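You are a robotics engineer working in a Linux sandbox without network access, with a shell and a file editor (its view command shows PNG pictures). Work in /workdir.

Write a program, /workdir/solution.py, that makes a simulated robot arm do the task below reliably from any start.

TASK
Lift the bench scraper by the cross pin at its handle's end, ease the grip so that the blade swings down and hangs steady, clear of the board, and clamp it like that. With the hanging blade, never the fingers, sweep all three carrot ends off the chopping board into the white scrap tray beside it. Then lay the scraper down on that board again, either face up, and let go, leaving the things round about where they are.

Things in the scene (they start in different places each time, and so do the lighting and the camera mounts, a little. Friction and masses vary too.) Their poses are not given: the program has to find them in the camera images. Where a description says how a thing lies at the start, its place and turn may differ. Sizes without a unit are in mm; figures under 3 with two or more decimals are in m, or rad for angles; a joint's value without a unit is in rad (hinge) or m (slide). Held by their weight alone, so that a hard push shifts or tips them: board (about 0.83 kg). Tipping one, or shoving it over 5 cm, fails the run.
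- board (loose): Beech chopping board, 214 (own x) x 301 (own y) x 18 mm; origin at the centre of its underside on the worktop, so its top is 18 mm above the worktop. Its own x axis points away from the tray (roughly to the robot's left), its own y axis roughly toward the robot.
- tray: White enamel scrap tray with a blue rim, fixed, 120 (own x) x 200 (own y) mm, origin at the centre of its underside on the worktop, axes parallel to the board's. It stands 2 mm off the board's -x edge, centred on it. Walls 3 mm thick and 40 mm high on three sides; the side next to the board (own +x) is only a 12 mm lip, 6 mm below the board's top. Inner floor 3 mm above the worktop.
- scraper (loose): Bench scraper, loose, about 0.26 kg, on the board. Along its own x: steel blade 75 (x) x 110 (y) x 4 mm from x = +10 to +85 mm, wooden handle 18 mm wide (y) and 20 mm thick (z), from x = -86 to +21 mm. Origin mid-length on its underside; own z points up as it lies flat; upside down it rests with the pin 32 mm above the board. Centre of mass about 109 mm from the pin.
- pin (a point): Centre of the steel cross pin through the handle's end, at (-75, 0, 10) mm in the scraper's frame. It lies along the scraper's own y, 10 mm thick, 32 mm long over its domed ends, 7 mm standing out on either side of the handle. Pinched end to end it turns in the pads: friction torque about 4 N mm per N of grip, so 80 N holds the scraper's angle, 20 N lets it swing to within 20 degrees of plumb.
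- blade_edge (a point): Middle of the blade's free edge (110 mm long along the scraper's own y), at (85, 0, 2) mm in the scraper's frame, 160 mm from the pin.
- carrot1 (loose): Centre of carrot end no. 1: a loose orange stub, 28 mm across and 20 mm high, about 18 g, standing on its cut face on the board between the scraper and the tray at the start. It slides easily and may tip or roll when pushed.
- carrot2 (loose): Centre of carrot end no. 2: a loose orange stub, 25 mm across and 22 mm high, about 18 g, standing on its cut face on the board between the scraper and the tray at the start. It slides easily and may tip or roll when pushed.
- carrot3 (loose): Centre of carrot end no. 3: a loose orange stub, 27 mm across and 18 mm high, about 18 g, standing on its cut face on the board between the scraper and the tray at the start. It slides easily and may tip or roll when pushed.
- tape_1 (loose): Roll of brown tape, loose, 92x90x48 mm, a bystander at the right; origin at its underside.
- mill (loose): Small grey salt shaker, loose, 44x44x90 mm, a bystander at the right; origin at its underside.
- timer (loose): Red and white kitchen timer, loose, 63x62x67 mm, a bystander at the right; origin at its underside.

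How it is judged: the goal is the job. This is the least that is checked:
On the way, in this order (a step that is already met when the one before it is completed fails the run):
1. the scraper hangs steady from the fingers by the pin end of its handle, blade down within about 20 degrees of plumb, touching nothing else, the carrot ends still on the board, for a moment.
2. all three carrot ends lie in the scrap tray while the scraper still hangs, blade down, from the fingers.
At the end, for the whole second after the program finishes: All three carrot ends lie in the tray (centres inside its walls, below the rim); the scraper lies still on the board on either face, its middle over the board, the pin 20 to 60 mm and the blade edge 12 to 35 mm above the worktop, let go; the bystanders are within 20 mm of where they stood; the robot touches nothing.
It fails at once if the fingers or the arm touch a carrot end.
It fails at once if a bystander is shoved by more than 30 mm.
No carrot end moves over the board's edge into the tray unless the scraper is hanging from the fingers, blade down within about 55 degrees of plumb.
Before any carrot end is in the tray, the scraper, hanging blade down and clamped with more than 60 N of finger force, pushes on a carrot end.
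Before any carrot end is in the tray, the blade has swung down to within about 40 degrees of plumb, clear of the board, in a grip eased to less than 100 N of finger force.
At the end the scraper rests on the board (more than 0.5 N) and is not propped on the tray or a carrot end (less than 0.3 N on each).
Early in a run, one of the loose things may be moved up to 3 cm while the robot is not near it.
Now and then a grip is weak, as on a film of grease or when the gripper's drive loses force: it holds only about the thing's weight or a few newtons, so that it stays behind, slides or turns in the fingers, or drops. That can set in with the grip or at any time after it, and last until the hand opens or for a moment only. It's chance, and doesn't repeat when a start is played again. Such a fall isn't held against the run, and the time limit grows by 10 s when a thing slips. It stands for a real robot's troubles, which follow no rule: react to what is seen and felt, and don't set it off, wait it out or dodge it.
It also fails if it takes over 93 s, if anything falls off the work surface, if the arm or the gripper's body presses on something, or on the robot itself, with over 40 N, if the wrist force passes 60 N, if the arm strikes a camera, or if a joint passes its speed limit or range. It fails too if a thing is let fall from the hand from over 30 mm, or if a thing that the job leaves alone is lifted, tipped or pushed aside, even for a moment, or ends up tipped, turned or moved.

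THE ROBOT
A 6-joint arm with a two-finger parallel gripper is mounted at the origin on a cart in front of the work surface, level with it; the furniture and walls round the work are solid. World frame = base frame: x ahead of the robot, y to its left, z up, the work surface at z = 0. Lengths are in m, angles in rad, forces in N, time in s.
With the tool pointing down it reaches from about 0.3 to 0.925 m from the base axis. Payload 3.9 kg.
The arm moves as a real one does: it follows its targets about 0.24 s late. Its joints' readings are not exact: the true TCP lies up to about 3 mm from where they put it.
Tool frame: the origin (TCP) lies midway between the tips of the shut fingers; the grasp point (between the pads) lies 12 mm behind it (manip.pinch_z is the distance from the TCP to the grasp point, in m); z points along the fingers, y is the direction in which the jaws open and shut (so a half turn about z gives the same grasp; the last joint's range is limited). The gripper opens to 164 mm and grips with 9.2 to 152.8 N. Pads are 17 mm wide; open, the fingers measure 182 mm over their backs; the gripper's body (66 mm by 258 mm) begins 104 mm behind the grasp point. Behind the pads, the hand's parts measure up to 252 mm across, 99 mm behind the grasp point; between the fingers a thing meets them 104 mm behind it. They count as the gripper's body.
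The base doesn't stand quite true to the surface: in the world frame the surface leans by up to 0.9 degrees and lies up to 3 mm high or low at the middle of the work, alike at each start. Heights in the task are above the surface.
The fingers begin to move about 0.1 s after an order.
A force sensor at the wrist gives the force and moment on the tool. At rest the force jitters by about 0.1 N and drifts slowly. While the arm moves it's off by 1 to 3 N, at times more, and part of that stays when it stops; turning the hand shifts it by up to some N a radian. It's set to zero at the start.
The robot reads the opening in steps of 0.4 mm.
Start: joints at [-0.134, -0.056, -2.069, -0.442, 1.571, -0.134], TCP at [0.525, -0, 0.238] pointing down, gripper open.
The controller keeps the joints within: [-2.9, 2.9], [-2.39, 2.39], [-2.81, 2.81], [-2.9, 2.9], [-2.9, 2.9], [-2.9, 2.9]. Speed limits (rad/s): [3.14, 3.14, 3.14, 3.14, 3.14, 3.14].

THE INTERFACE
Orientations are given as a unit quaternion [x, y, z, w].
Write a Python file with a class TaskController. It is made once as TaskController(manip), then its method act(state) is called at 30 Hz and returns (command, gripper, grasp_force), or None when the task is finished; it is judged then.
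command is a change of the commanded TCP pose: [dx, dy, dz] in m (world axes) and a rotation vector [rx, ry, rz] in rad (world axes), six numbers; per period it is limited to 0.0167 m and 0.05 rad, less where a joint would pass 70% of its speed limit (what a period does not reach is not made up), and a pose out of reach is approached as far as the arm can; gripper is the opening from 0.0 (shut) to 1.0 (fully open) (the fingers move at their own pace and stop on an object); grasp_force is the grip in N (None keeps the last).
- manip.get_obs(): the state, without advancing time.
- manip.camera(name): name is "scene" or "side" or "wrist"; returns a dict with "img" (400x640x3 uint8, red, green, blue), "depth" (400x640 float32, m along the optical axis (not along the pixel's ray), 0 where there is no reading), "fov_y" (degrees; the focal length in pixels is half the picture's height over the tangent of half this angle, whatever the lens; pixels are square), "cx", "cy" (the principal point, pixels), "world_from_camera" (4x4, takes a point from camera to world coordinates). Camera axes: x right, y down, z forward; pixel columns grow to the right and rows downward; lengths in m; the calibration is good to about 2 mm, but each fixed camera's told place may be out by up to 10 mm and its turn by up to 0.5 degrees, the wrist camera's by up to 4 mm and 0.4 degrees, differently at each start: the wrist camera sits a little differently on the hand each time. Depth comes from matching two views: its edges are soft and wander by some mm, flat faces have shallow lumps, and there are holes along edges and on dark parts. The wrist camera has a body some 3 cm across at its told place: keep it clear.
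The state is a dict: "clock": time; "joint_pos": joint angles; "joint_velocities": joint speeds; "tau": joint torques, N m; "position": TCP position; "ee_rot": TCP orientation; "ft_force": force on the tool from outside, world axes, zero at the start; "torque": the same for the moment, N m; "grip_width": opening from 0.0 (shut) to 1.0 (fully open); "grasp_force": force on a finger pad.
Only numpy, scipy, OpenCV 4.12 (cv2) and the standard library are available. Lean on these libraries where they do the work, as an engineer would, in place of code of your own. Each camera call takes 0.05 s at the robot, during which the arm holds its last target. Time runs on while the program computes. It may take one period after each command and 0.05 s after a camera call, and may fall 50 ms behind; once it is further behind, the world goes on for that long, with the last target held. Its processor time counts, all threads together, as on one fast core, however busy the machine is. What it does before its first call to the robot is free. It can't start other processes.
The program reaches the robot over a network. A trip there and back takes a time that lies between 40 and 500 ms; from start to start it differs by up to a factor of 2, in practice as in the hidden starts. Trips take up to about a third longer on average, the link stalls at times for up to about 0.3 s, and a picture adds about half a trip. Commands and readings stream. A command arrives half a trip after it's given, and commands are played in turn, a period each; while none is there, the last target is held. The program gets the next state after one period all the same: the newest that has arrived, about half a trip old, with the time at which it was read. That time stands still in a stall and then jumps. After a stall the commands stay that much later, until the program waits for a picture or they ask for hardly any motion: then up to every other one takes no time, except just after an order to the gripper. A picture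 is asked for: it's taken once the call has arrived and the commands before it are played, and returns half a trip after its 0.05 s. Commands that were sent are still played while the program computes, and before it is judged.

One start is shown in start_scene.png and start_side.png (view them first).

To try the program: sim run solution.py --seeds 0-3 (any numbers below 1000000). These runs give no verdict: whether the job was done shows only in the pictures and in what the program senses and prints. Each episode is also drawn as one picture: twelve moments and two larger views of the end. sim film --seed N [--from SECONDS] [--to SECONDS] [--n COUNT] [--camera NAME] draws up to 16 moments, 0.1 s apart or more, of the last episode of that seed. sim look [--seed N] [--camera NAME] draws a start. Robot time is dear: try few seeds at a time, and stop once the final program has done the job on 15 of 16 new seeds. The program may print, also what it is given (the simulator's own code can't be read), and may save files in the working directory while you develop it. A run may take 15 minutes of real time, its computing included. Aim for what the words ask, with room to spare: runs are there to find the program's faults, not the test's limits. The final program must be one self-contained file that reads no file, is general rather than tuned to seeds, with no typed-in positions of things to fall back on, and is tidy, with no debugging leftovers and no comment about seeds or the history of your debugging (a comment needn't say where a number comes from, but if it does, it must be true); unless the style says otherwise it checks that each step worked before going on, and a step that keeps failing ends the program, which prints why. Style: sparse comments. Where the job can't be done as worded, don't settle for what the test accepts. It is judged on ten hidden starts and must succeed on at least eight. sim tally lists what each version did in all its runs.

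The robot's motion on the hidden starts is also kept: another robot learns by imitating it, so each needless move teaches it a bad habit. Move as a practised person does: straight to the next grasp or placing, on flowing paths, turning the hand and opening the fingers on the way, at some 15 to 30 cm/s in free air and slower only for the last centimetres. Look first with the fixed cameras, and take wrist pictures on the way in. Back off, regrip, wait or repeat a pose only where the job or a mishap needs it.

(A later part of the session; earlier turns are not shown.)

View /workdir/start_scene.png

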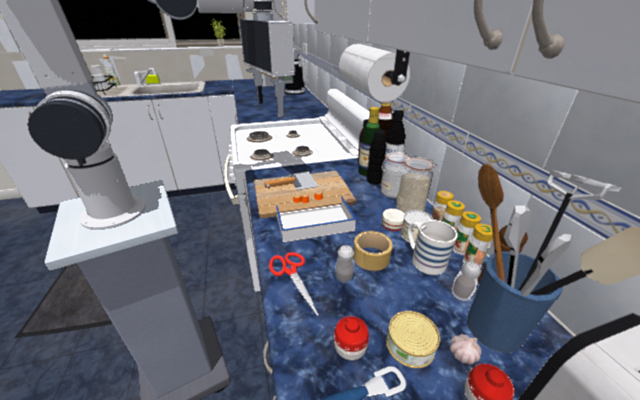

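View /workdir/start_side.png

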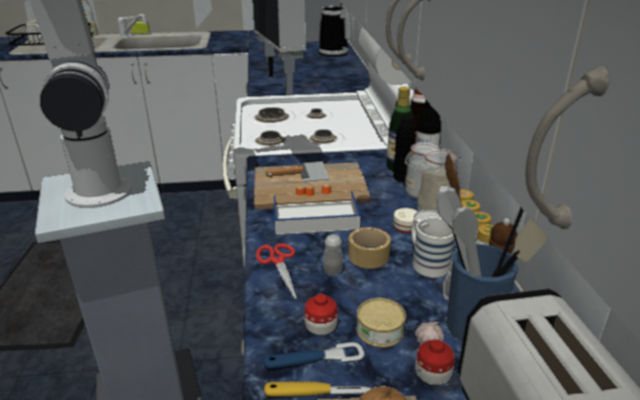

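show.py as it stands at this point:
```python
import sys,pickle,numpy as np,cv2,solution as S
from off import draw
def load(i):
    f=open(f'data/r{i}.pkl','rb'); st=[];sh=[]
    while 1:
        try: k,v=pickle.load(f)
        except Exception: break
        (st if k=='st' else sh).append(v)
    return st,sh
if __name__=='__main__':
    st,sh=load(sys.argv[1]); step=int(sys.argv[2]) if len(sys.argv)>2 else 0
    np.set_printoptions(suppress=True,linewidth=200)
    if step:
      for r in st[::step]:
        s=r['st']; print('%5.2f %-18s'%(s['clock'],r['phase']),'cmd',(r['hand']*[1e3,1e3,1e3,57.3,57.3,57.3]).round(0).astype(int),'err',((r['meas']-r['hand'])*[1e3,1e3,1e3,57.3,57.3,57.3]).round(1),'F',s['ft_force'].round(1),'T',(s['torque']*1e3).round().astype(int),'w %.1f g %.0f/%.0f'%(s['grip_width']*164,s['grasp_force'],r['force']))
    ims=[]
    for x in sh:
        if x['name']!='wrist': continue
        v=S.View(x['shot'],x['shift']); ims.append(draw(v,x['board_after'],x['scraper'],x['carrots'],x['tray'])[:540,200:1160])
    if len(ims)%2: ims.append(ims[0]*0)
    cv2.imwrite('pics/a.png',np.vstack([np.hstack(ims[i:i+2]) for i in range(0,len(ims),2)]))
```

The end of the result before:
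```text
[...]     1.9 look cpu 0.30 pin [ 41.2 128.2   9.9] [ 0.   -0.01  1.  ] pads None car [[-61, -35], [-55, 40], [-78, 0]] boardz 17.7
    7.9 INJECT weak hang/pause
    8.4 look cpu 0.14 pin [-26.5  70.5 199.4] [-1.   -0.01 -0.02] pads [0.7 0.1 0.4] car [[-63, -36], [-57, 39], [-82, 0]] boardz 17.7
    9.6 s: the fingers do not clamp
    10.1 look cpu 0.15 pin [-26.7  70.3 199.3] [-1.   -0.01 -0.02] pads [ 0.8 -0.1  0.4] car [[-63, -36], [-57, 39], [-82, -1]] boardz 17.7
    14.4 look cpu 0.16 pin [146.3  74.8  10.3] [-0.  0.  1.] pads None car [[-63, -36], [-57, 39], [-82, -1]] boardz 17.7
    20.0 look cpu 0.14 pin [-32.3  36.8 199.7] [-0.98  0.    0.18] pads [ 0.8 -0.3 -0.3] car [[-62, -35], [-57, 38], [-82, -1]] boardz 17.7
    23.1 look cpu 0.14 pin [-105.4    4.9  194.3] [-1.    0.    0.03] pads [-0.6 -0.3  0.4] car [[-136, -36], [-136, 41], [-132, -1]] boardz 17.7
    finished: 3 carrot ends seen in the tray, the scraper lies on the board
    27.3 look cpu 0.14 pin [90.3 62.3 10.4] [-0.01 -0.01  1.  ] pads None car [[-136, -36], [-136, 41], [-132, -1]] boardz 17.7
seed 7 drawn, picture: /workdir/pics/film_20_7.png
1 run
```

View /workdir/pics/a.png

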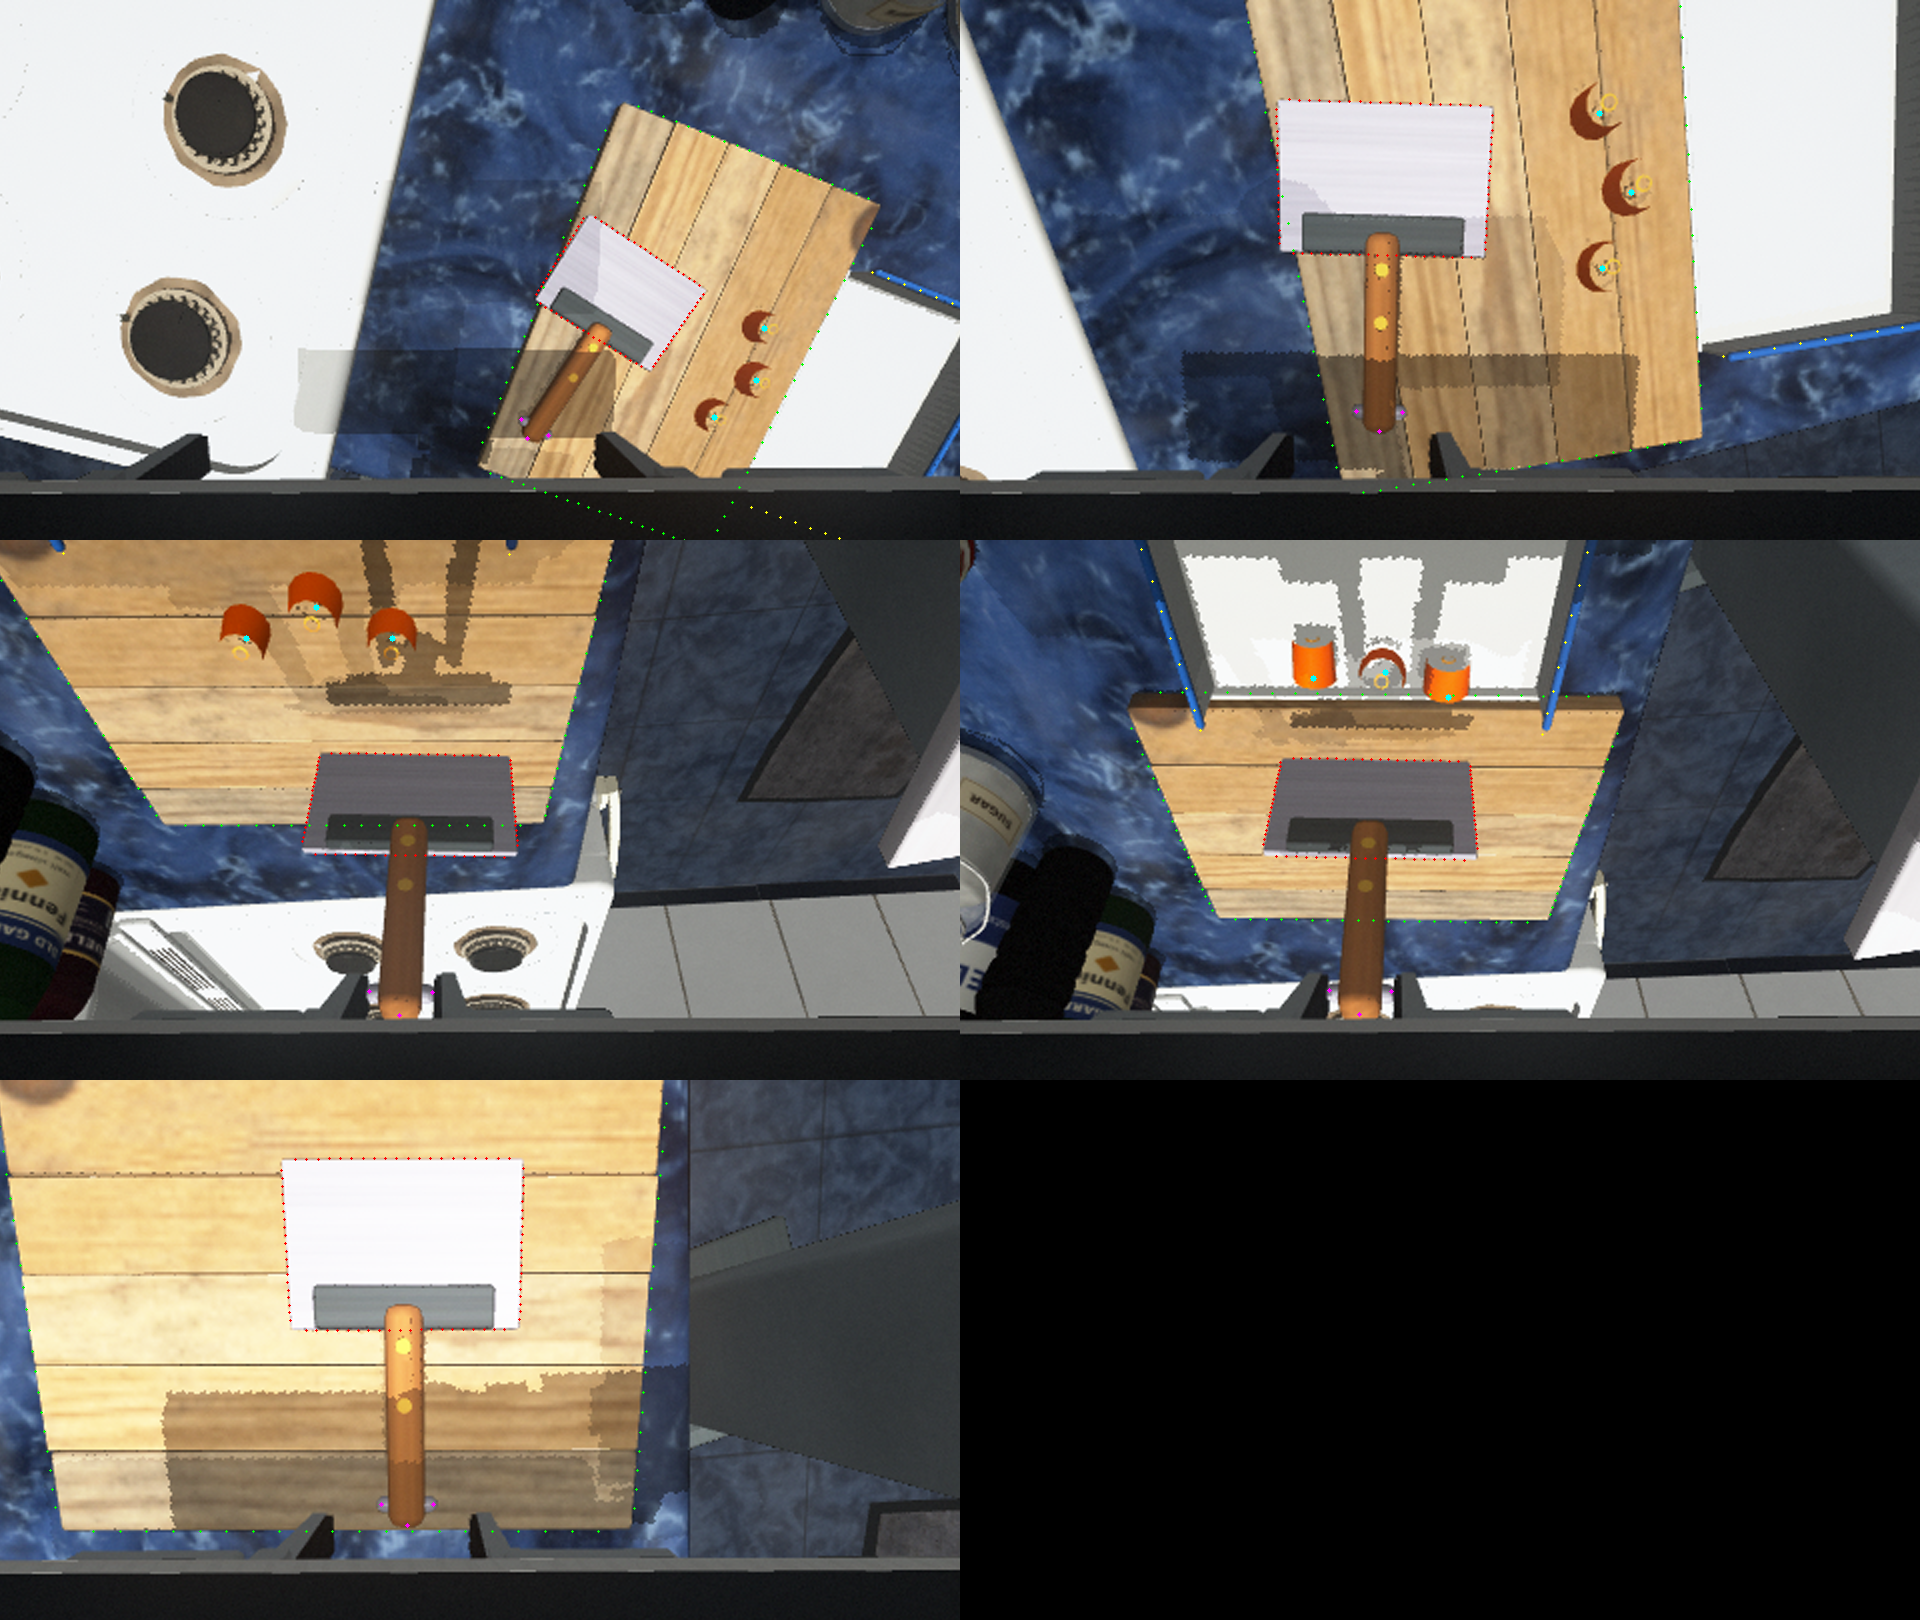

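```bash
cd /workdir; python3 show.py 6;  cp pics/a.png pics/b.png; python3 show.py 5; python3 show.py 7 2 | awk '$1>10.3&&$1<13.5' | cut -c1-200;  python3 show.py 5
```

View /workdir/pics/a.png

View /workdir/pics/b.png

```text
10.63 recover/lay_down   cmd [ 520 -178  217 -132   50    0] err [ 0.1 -0.3  0.3 -0.4  0.2 -0. ] F [-0.6 -0.9 -3.1] T [-1803  1688   -43] w 30.6 g 9/130
10.68 recover/lay_down   cmd [ 520 -177  217 -131   49    0] err [ 0.1 -1.4  1.  -1.7  0.8 -0. ] F [-0.6 -0.8 -3.1] T [-1795  1692   -33] w 30.6 g 9/130
10.77 recover/lay_down   cmd [ 520 -175  215 -128   48    1] err [-0.1 -3.6  2.3 -4.4  2.1 -0.1] F [-0.3 -0.8 -3.2] T [-1800  1696   -30] w 30.6 g 9/130
10.82 recover/lay_down   cmd [ 520 -172  213 -125   46    1] err [-0.3 -6.6  4.5 -7.9  3.8 -0.2] F [-0.6 -0.8 -3.3] T [-1801  1689   -31] w 30.6 g 9/130
10.88 recover/lay_down   cmd [ 520 -169  210 -121   44    1] err [ -0.6 -10.2   7.8 -11.9   5.6  -0.3] F [-0.6 -0.8 -3.1] T [-1794  1686   -25] w 30.6 g 9/130
10.95 recover/lay_down   cmd [ 521 -165  205 -117   42    1] err [ -0.9 -13.9  12.6 -15.8   7.5  -0.4] F [-0.2 -0.8 -3.1] T [-1785  1638   -46] w 30.6 g 9/130
11.03 recover/lay_down   cmd [ 521 -161  198 -113   41    1] err [ -1.6 -17.4  19.2 -19.2   9.2  -0.6] F [-0.4 -0.2 -3.5] T [-1776  1725    20] w 30.6 g 9/130
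11.08 recover/lay_down   cmd [ 521 -156  189 -111   39    1] err [ -2.4 -21.8  27.5 -21.5  10.7  -0.7] F [-1.  -0.4 -3.8] T [-1812  1722    11] w 30.6 g 9/130
11.16 recover/lay_down   cmd [ 523 -150  181 -109   37    1] err [ -3.7 -27.3  34.7 -21.9  12.3  -0.6] F [-1.5 -0.7 -3.3] T [-1830  1649    -9] w 30.6 g 9/130
11.22 recover/lay_down   cmd [ 526 -142  176 -109   34    1] err [ -6.1 -34.6  39.4 -20.9  14.5  -0.5] F [-2.7 -1.4 -2.9] T [-1855  1614   -12] w 30.6 g 9/130
11.30 recover/lay_down   cmd [ 529 -132  172 -108   30    1] err [ -9.2 -42.2  41.  -17.9  16.9  -0.3] F [-1.7 -1.4 -2.7] T [-1874  1450   -19] w 30.6 g 9/130
11.37 recover/lay_down   cmd [ 533 -121  168 -108   26    1] err [-12.7 -50.1  41.9 -14.8  19.6  -0. ] F [-1.1 -0.4 -3.2] T [-1890  1281   -48] w 30.6 g 9/130
11.37 recover/lay_down   cmd [ 537 -111  164 -108   22    1] err [-16.4 -60.5  46.4 -14.8  23.9   0.1] F [-1.1 -0.4 -3.2] T [-1890  1281   -48] w 30.6 g 9/130
11.37 recover/lay_down   cmd [ 541 -101  158 -108   17    1] err [-20.1 -70.5  51.8 -14.8  28.2   0.2] F [-1.1 -0.4 -3.2] T [-1890  1281   -48] w 30.6 g 9/130
11.37 recover/lay_down   cmd [ 544  -91  152 -108   13    0] err [-23.4 -80.1  57.9 -14.8  32.1   0.3] F [-1.1 -0.4 -3.2] T [-1890  1281   -48] w 30.6 g 9/130
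11.62 recover/lay_down   cmd [ 547  -82  145 -108   10    0] err [-24.7 -72.8  43.6  -3.9  28.8   0.5] F [-0.8  0.3 -5.2] T [-1906  1034   124] w 30.6 g 9/130
11.69 recover/lay_down   cmd [ 549  -74  138 -108    8    0] err [-25.2 -76.1  46.   -2.2  28.8   0.7] F [ 0.6  0.5 -2.4] T [-1706   612   -73] w 30.6 g 9/130
11.77 recover/lay_down   cmd [ 551  -66  130 -108    7    0] err [-26.4 -80.3  50.6  -1.2  28.6   0.7] F [ 0.2 -0.6 -3.9] T [-1654   618   -30] w 30.6 g 9/10
11.83 recover/lay_down   cmd [ 554  -59  122 -108    6    0] err [-28.3 -85.6  57.1  -0.7  28.6   0.7] F [-3.1 -1.3  1.8] T [-666  733  311] w 30.6 g 9/10
11.88 recover/lay_down   cmd [ 556  -52  113 -108    6    0] err [-29.1 -90.8  65.6  -0.6  28.7   0.8] F [-4.7 -1.  12.3] T [775 500 479] w 30.6 g 9/10
11.93 recover/lay_down   cmd [ 558  -46  104 -108    5    0] err [-28.9 -93.9  74.2  -0.4  28.3   0.9] F [-3.2 -1.6 17.6] T [1419  353  486] w 30.6 g 9/10
12.03 recover/lay_down   cmd [ 560  -40   94 -108    4    0] err [-26.4 -88.4  79.3  -0.1  24.8   0.7] F [-1.9  1.3 16.1] T [1494 -178  186] w 30.6 g 9/10
12.10 recover/lay_down   cmd [ 561  -35   84 -108    4    0] err [-24.7 -84.3  85.6   0.1  22.1   0.5] F [ 0.8  2.2 16.1] T [1590 -633  -41] w 30.6 g 9/10
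12.17 recover/lay_down   cmd [ 563  -31   73 -108    3    0] err [-22.8 -79.   91.6   0.2  19.    0.3] F [2.4 2.6 8.9] T [ 467 -447 -105] w 30.6 g 9/10
12.22 recover/lay_down   cmd [ 564  -28   63 -108    2    0] err [-23.5 -75.1  95.3   0.3  16.1  -0.1] F [-0.1 -0.6 -0.6] T [-988  377   -4] w 30.6 g 9/10
12.28 recover/lay_down   cmd [ 565  -25   53 -108    2    0] err [-22.5 -69.7  98.8   0.3  13.7  -0.3] F [ 0.3  1.  -0.5] T [-539  171    7] w 30.6 g 9/10
12.36 recover/lay_down   cmd [ 565  -24   46 -108    1    0] err [-19.4 -61.2  99.4   0.2  11.1  -0.3] F [1.2 0.5 0.5] T [-284   20  -15] w 30.6 g 9/10
12.43 recover/lay_down   cmd [ 566  -23   41 -108    1    0] err [-16.5 -52.8  96.6   0.2   9.1  -0.2] F [-0.9  0.2  0.1] T [-280   72  -11] w 30.6 g 9/10
12.49 recover/lay_down   cmd [ 566  -22   38 -108    1    0] err [-14.4 -46.5  93.5   0.1   7.9  -0.2] F [-0.7  0.8  0.5] T [-245   67   -1] w 30.6 g 9/10
12.57 recover/lay_down   cmd [ 566  -22   35 -108    1    0] err [-11.8 -38.7  87.5   0.1   6.8  -0.1] F [ 0.1 -0.6 -0.6] T [-203   79    5] w 30.6 g 9/10
12.62 recover/lay_down   cmd [ 566  -22   32 -108    0    0] err [-10.1 -34.   84.1   0.1   6.2  -0.1] F [ 1.   0.1 -1.1] T [-173   70   14] w 30.6 g 9/10
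12.70 recover/lay_down   cmd [ 566  -21   29 -108    0    0] err [ -7.6 -26.5  75.4   0.    5.3  -0.1] F [-0.9 -0.1  0.1] T [-165   53    2] w 30.6 g 9/10
12.76 recover/lay_down   cmd [ 566  -21   28 -108    0    0] err [ -6.  -21.7  69.    0.    4.7  -0. ] F [ 0.2 -0.1 -0.4] T [-127   55   -5] w 30.6 g 9/10
12.81 recover/lay_down   cmd [ 566  -21   27 -108    0    0] err [ -4.7 -18.   62.4   0.    4.2  -0. ] F [-0.1  0.2  0.3] T [-94  40   6] w 30.6 g 9/10
12.89 recover/lay_down   cmd [ 566  -21   26 -108    0    0] err [ -2.9 -12.6  50.2   0.    3.3  -0. ] F [-1.1  0.3  0.1] T [-66   9  20] w 30.6 g 9/10
12.93 recover/lay_down   cmd [ 566  -21   26 -108    0    0] err [ -2.2 -10.3  44.1   0.    2.9  -0. ] F [-1.   0.9 -0.3] T [-51   2  17] w 30.6 g 9/10
13.03 recover/lay_down   cmd [ 566  -21   26 -108    0    0] err [-1.1 -6.  30.9  0.   2.  -0.1] F [ 0.1 -0.1 -1.5] T [-124   33   15] w 30.6 g 9/10
13.09 recover/lay_down   cmd [ 566  -21   26 -108    0    0] err [-0.7 -4.3 24.8  0.   1.6 -0.1] F [-0.5 -0.5 -0.8] T [-137   59   13] w 30.6 g 9/10
13.17 let_go/wait_for    cmd [ 566  -21   26 -108    0    0] err [-0.3 -2.9 18.6  0.   1.2 -0. ] F [-0.4 -0.4 -1. ] T [-151   58   24] w 30.6 g 9/10
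13.22 let_go/wait_for    cmd [ 566  -21   26 -108    0    0] err [-0.1 -2.2 14.7 -0.   0.9 -0. ] F [-0.6 -0.9 -1.5] T [-131   59   14] w 30.6 g 9/10
13.29 let_go/wait_for    cmd [ 566  -21   26 -108    0    0] err [ 0.  -1.5 10.9 -0.   0.7 -0. ] F [ 0.8 -1.1 -1.1] T [-129   59   16] w 30.6 g 9/10
13.37 let_go/wait_for    cmd [ 566  -21   26 -108    0    0] err [ 0.1 -0.9  7.3 -0.   0.4 -0. ] F [ 0.  -1.4 -1. ] T [-106   54   19] w 30.6 g 9/10
13.43 let_go/wait_for    cmd [ 566  -21   26 -108    0    0] err [ 0.1 -0.6  4.8 -0.   0.3 -0. ] F [ 0.1 -1.3 -1.2] T [-112   52   22] w 30.6 g 9/10
13.49 let_go/wait_for    cmd [ 566  -21   26 -108    0    0] err [ 0.2 -0.4  3.2 -0.   0.2 -0. ] F [ 0.2 -1.  -1. ] T [-101   43   16] w 30.6 g 9/10
```

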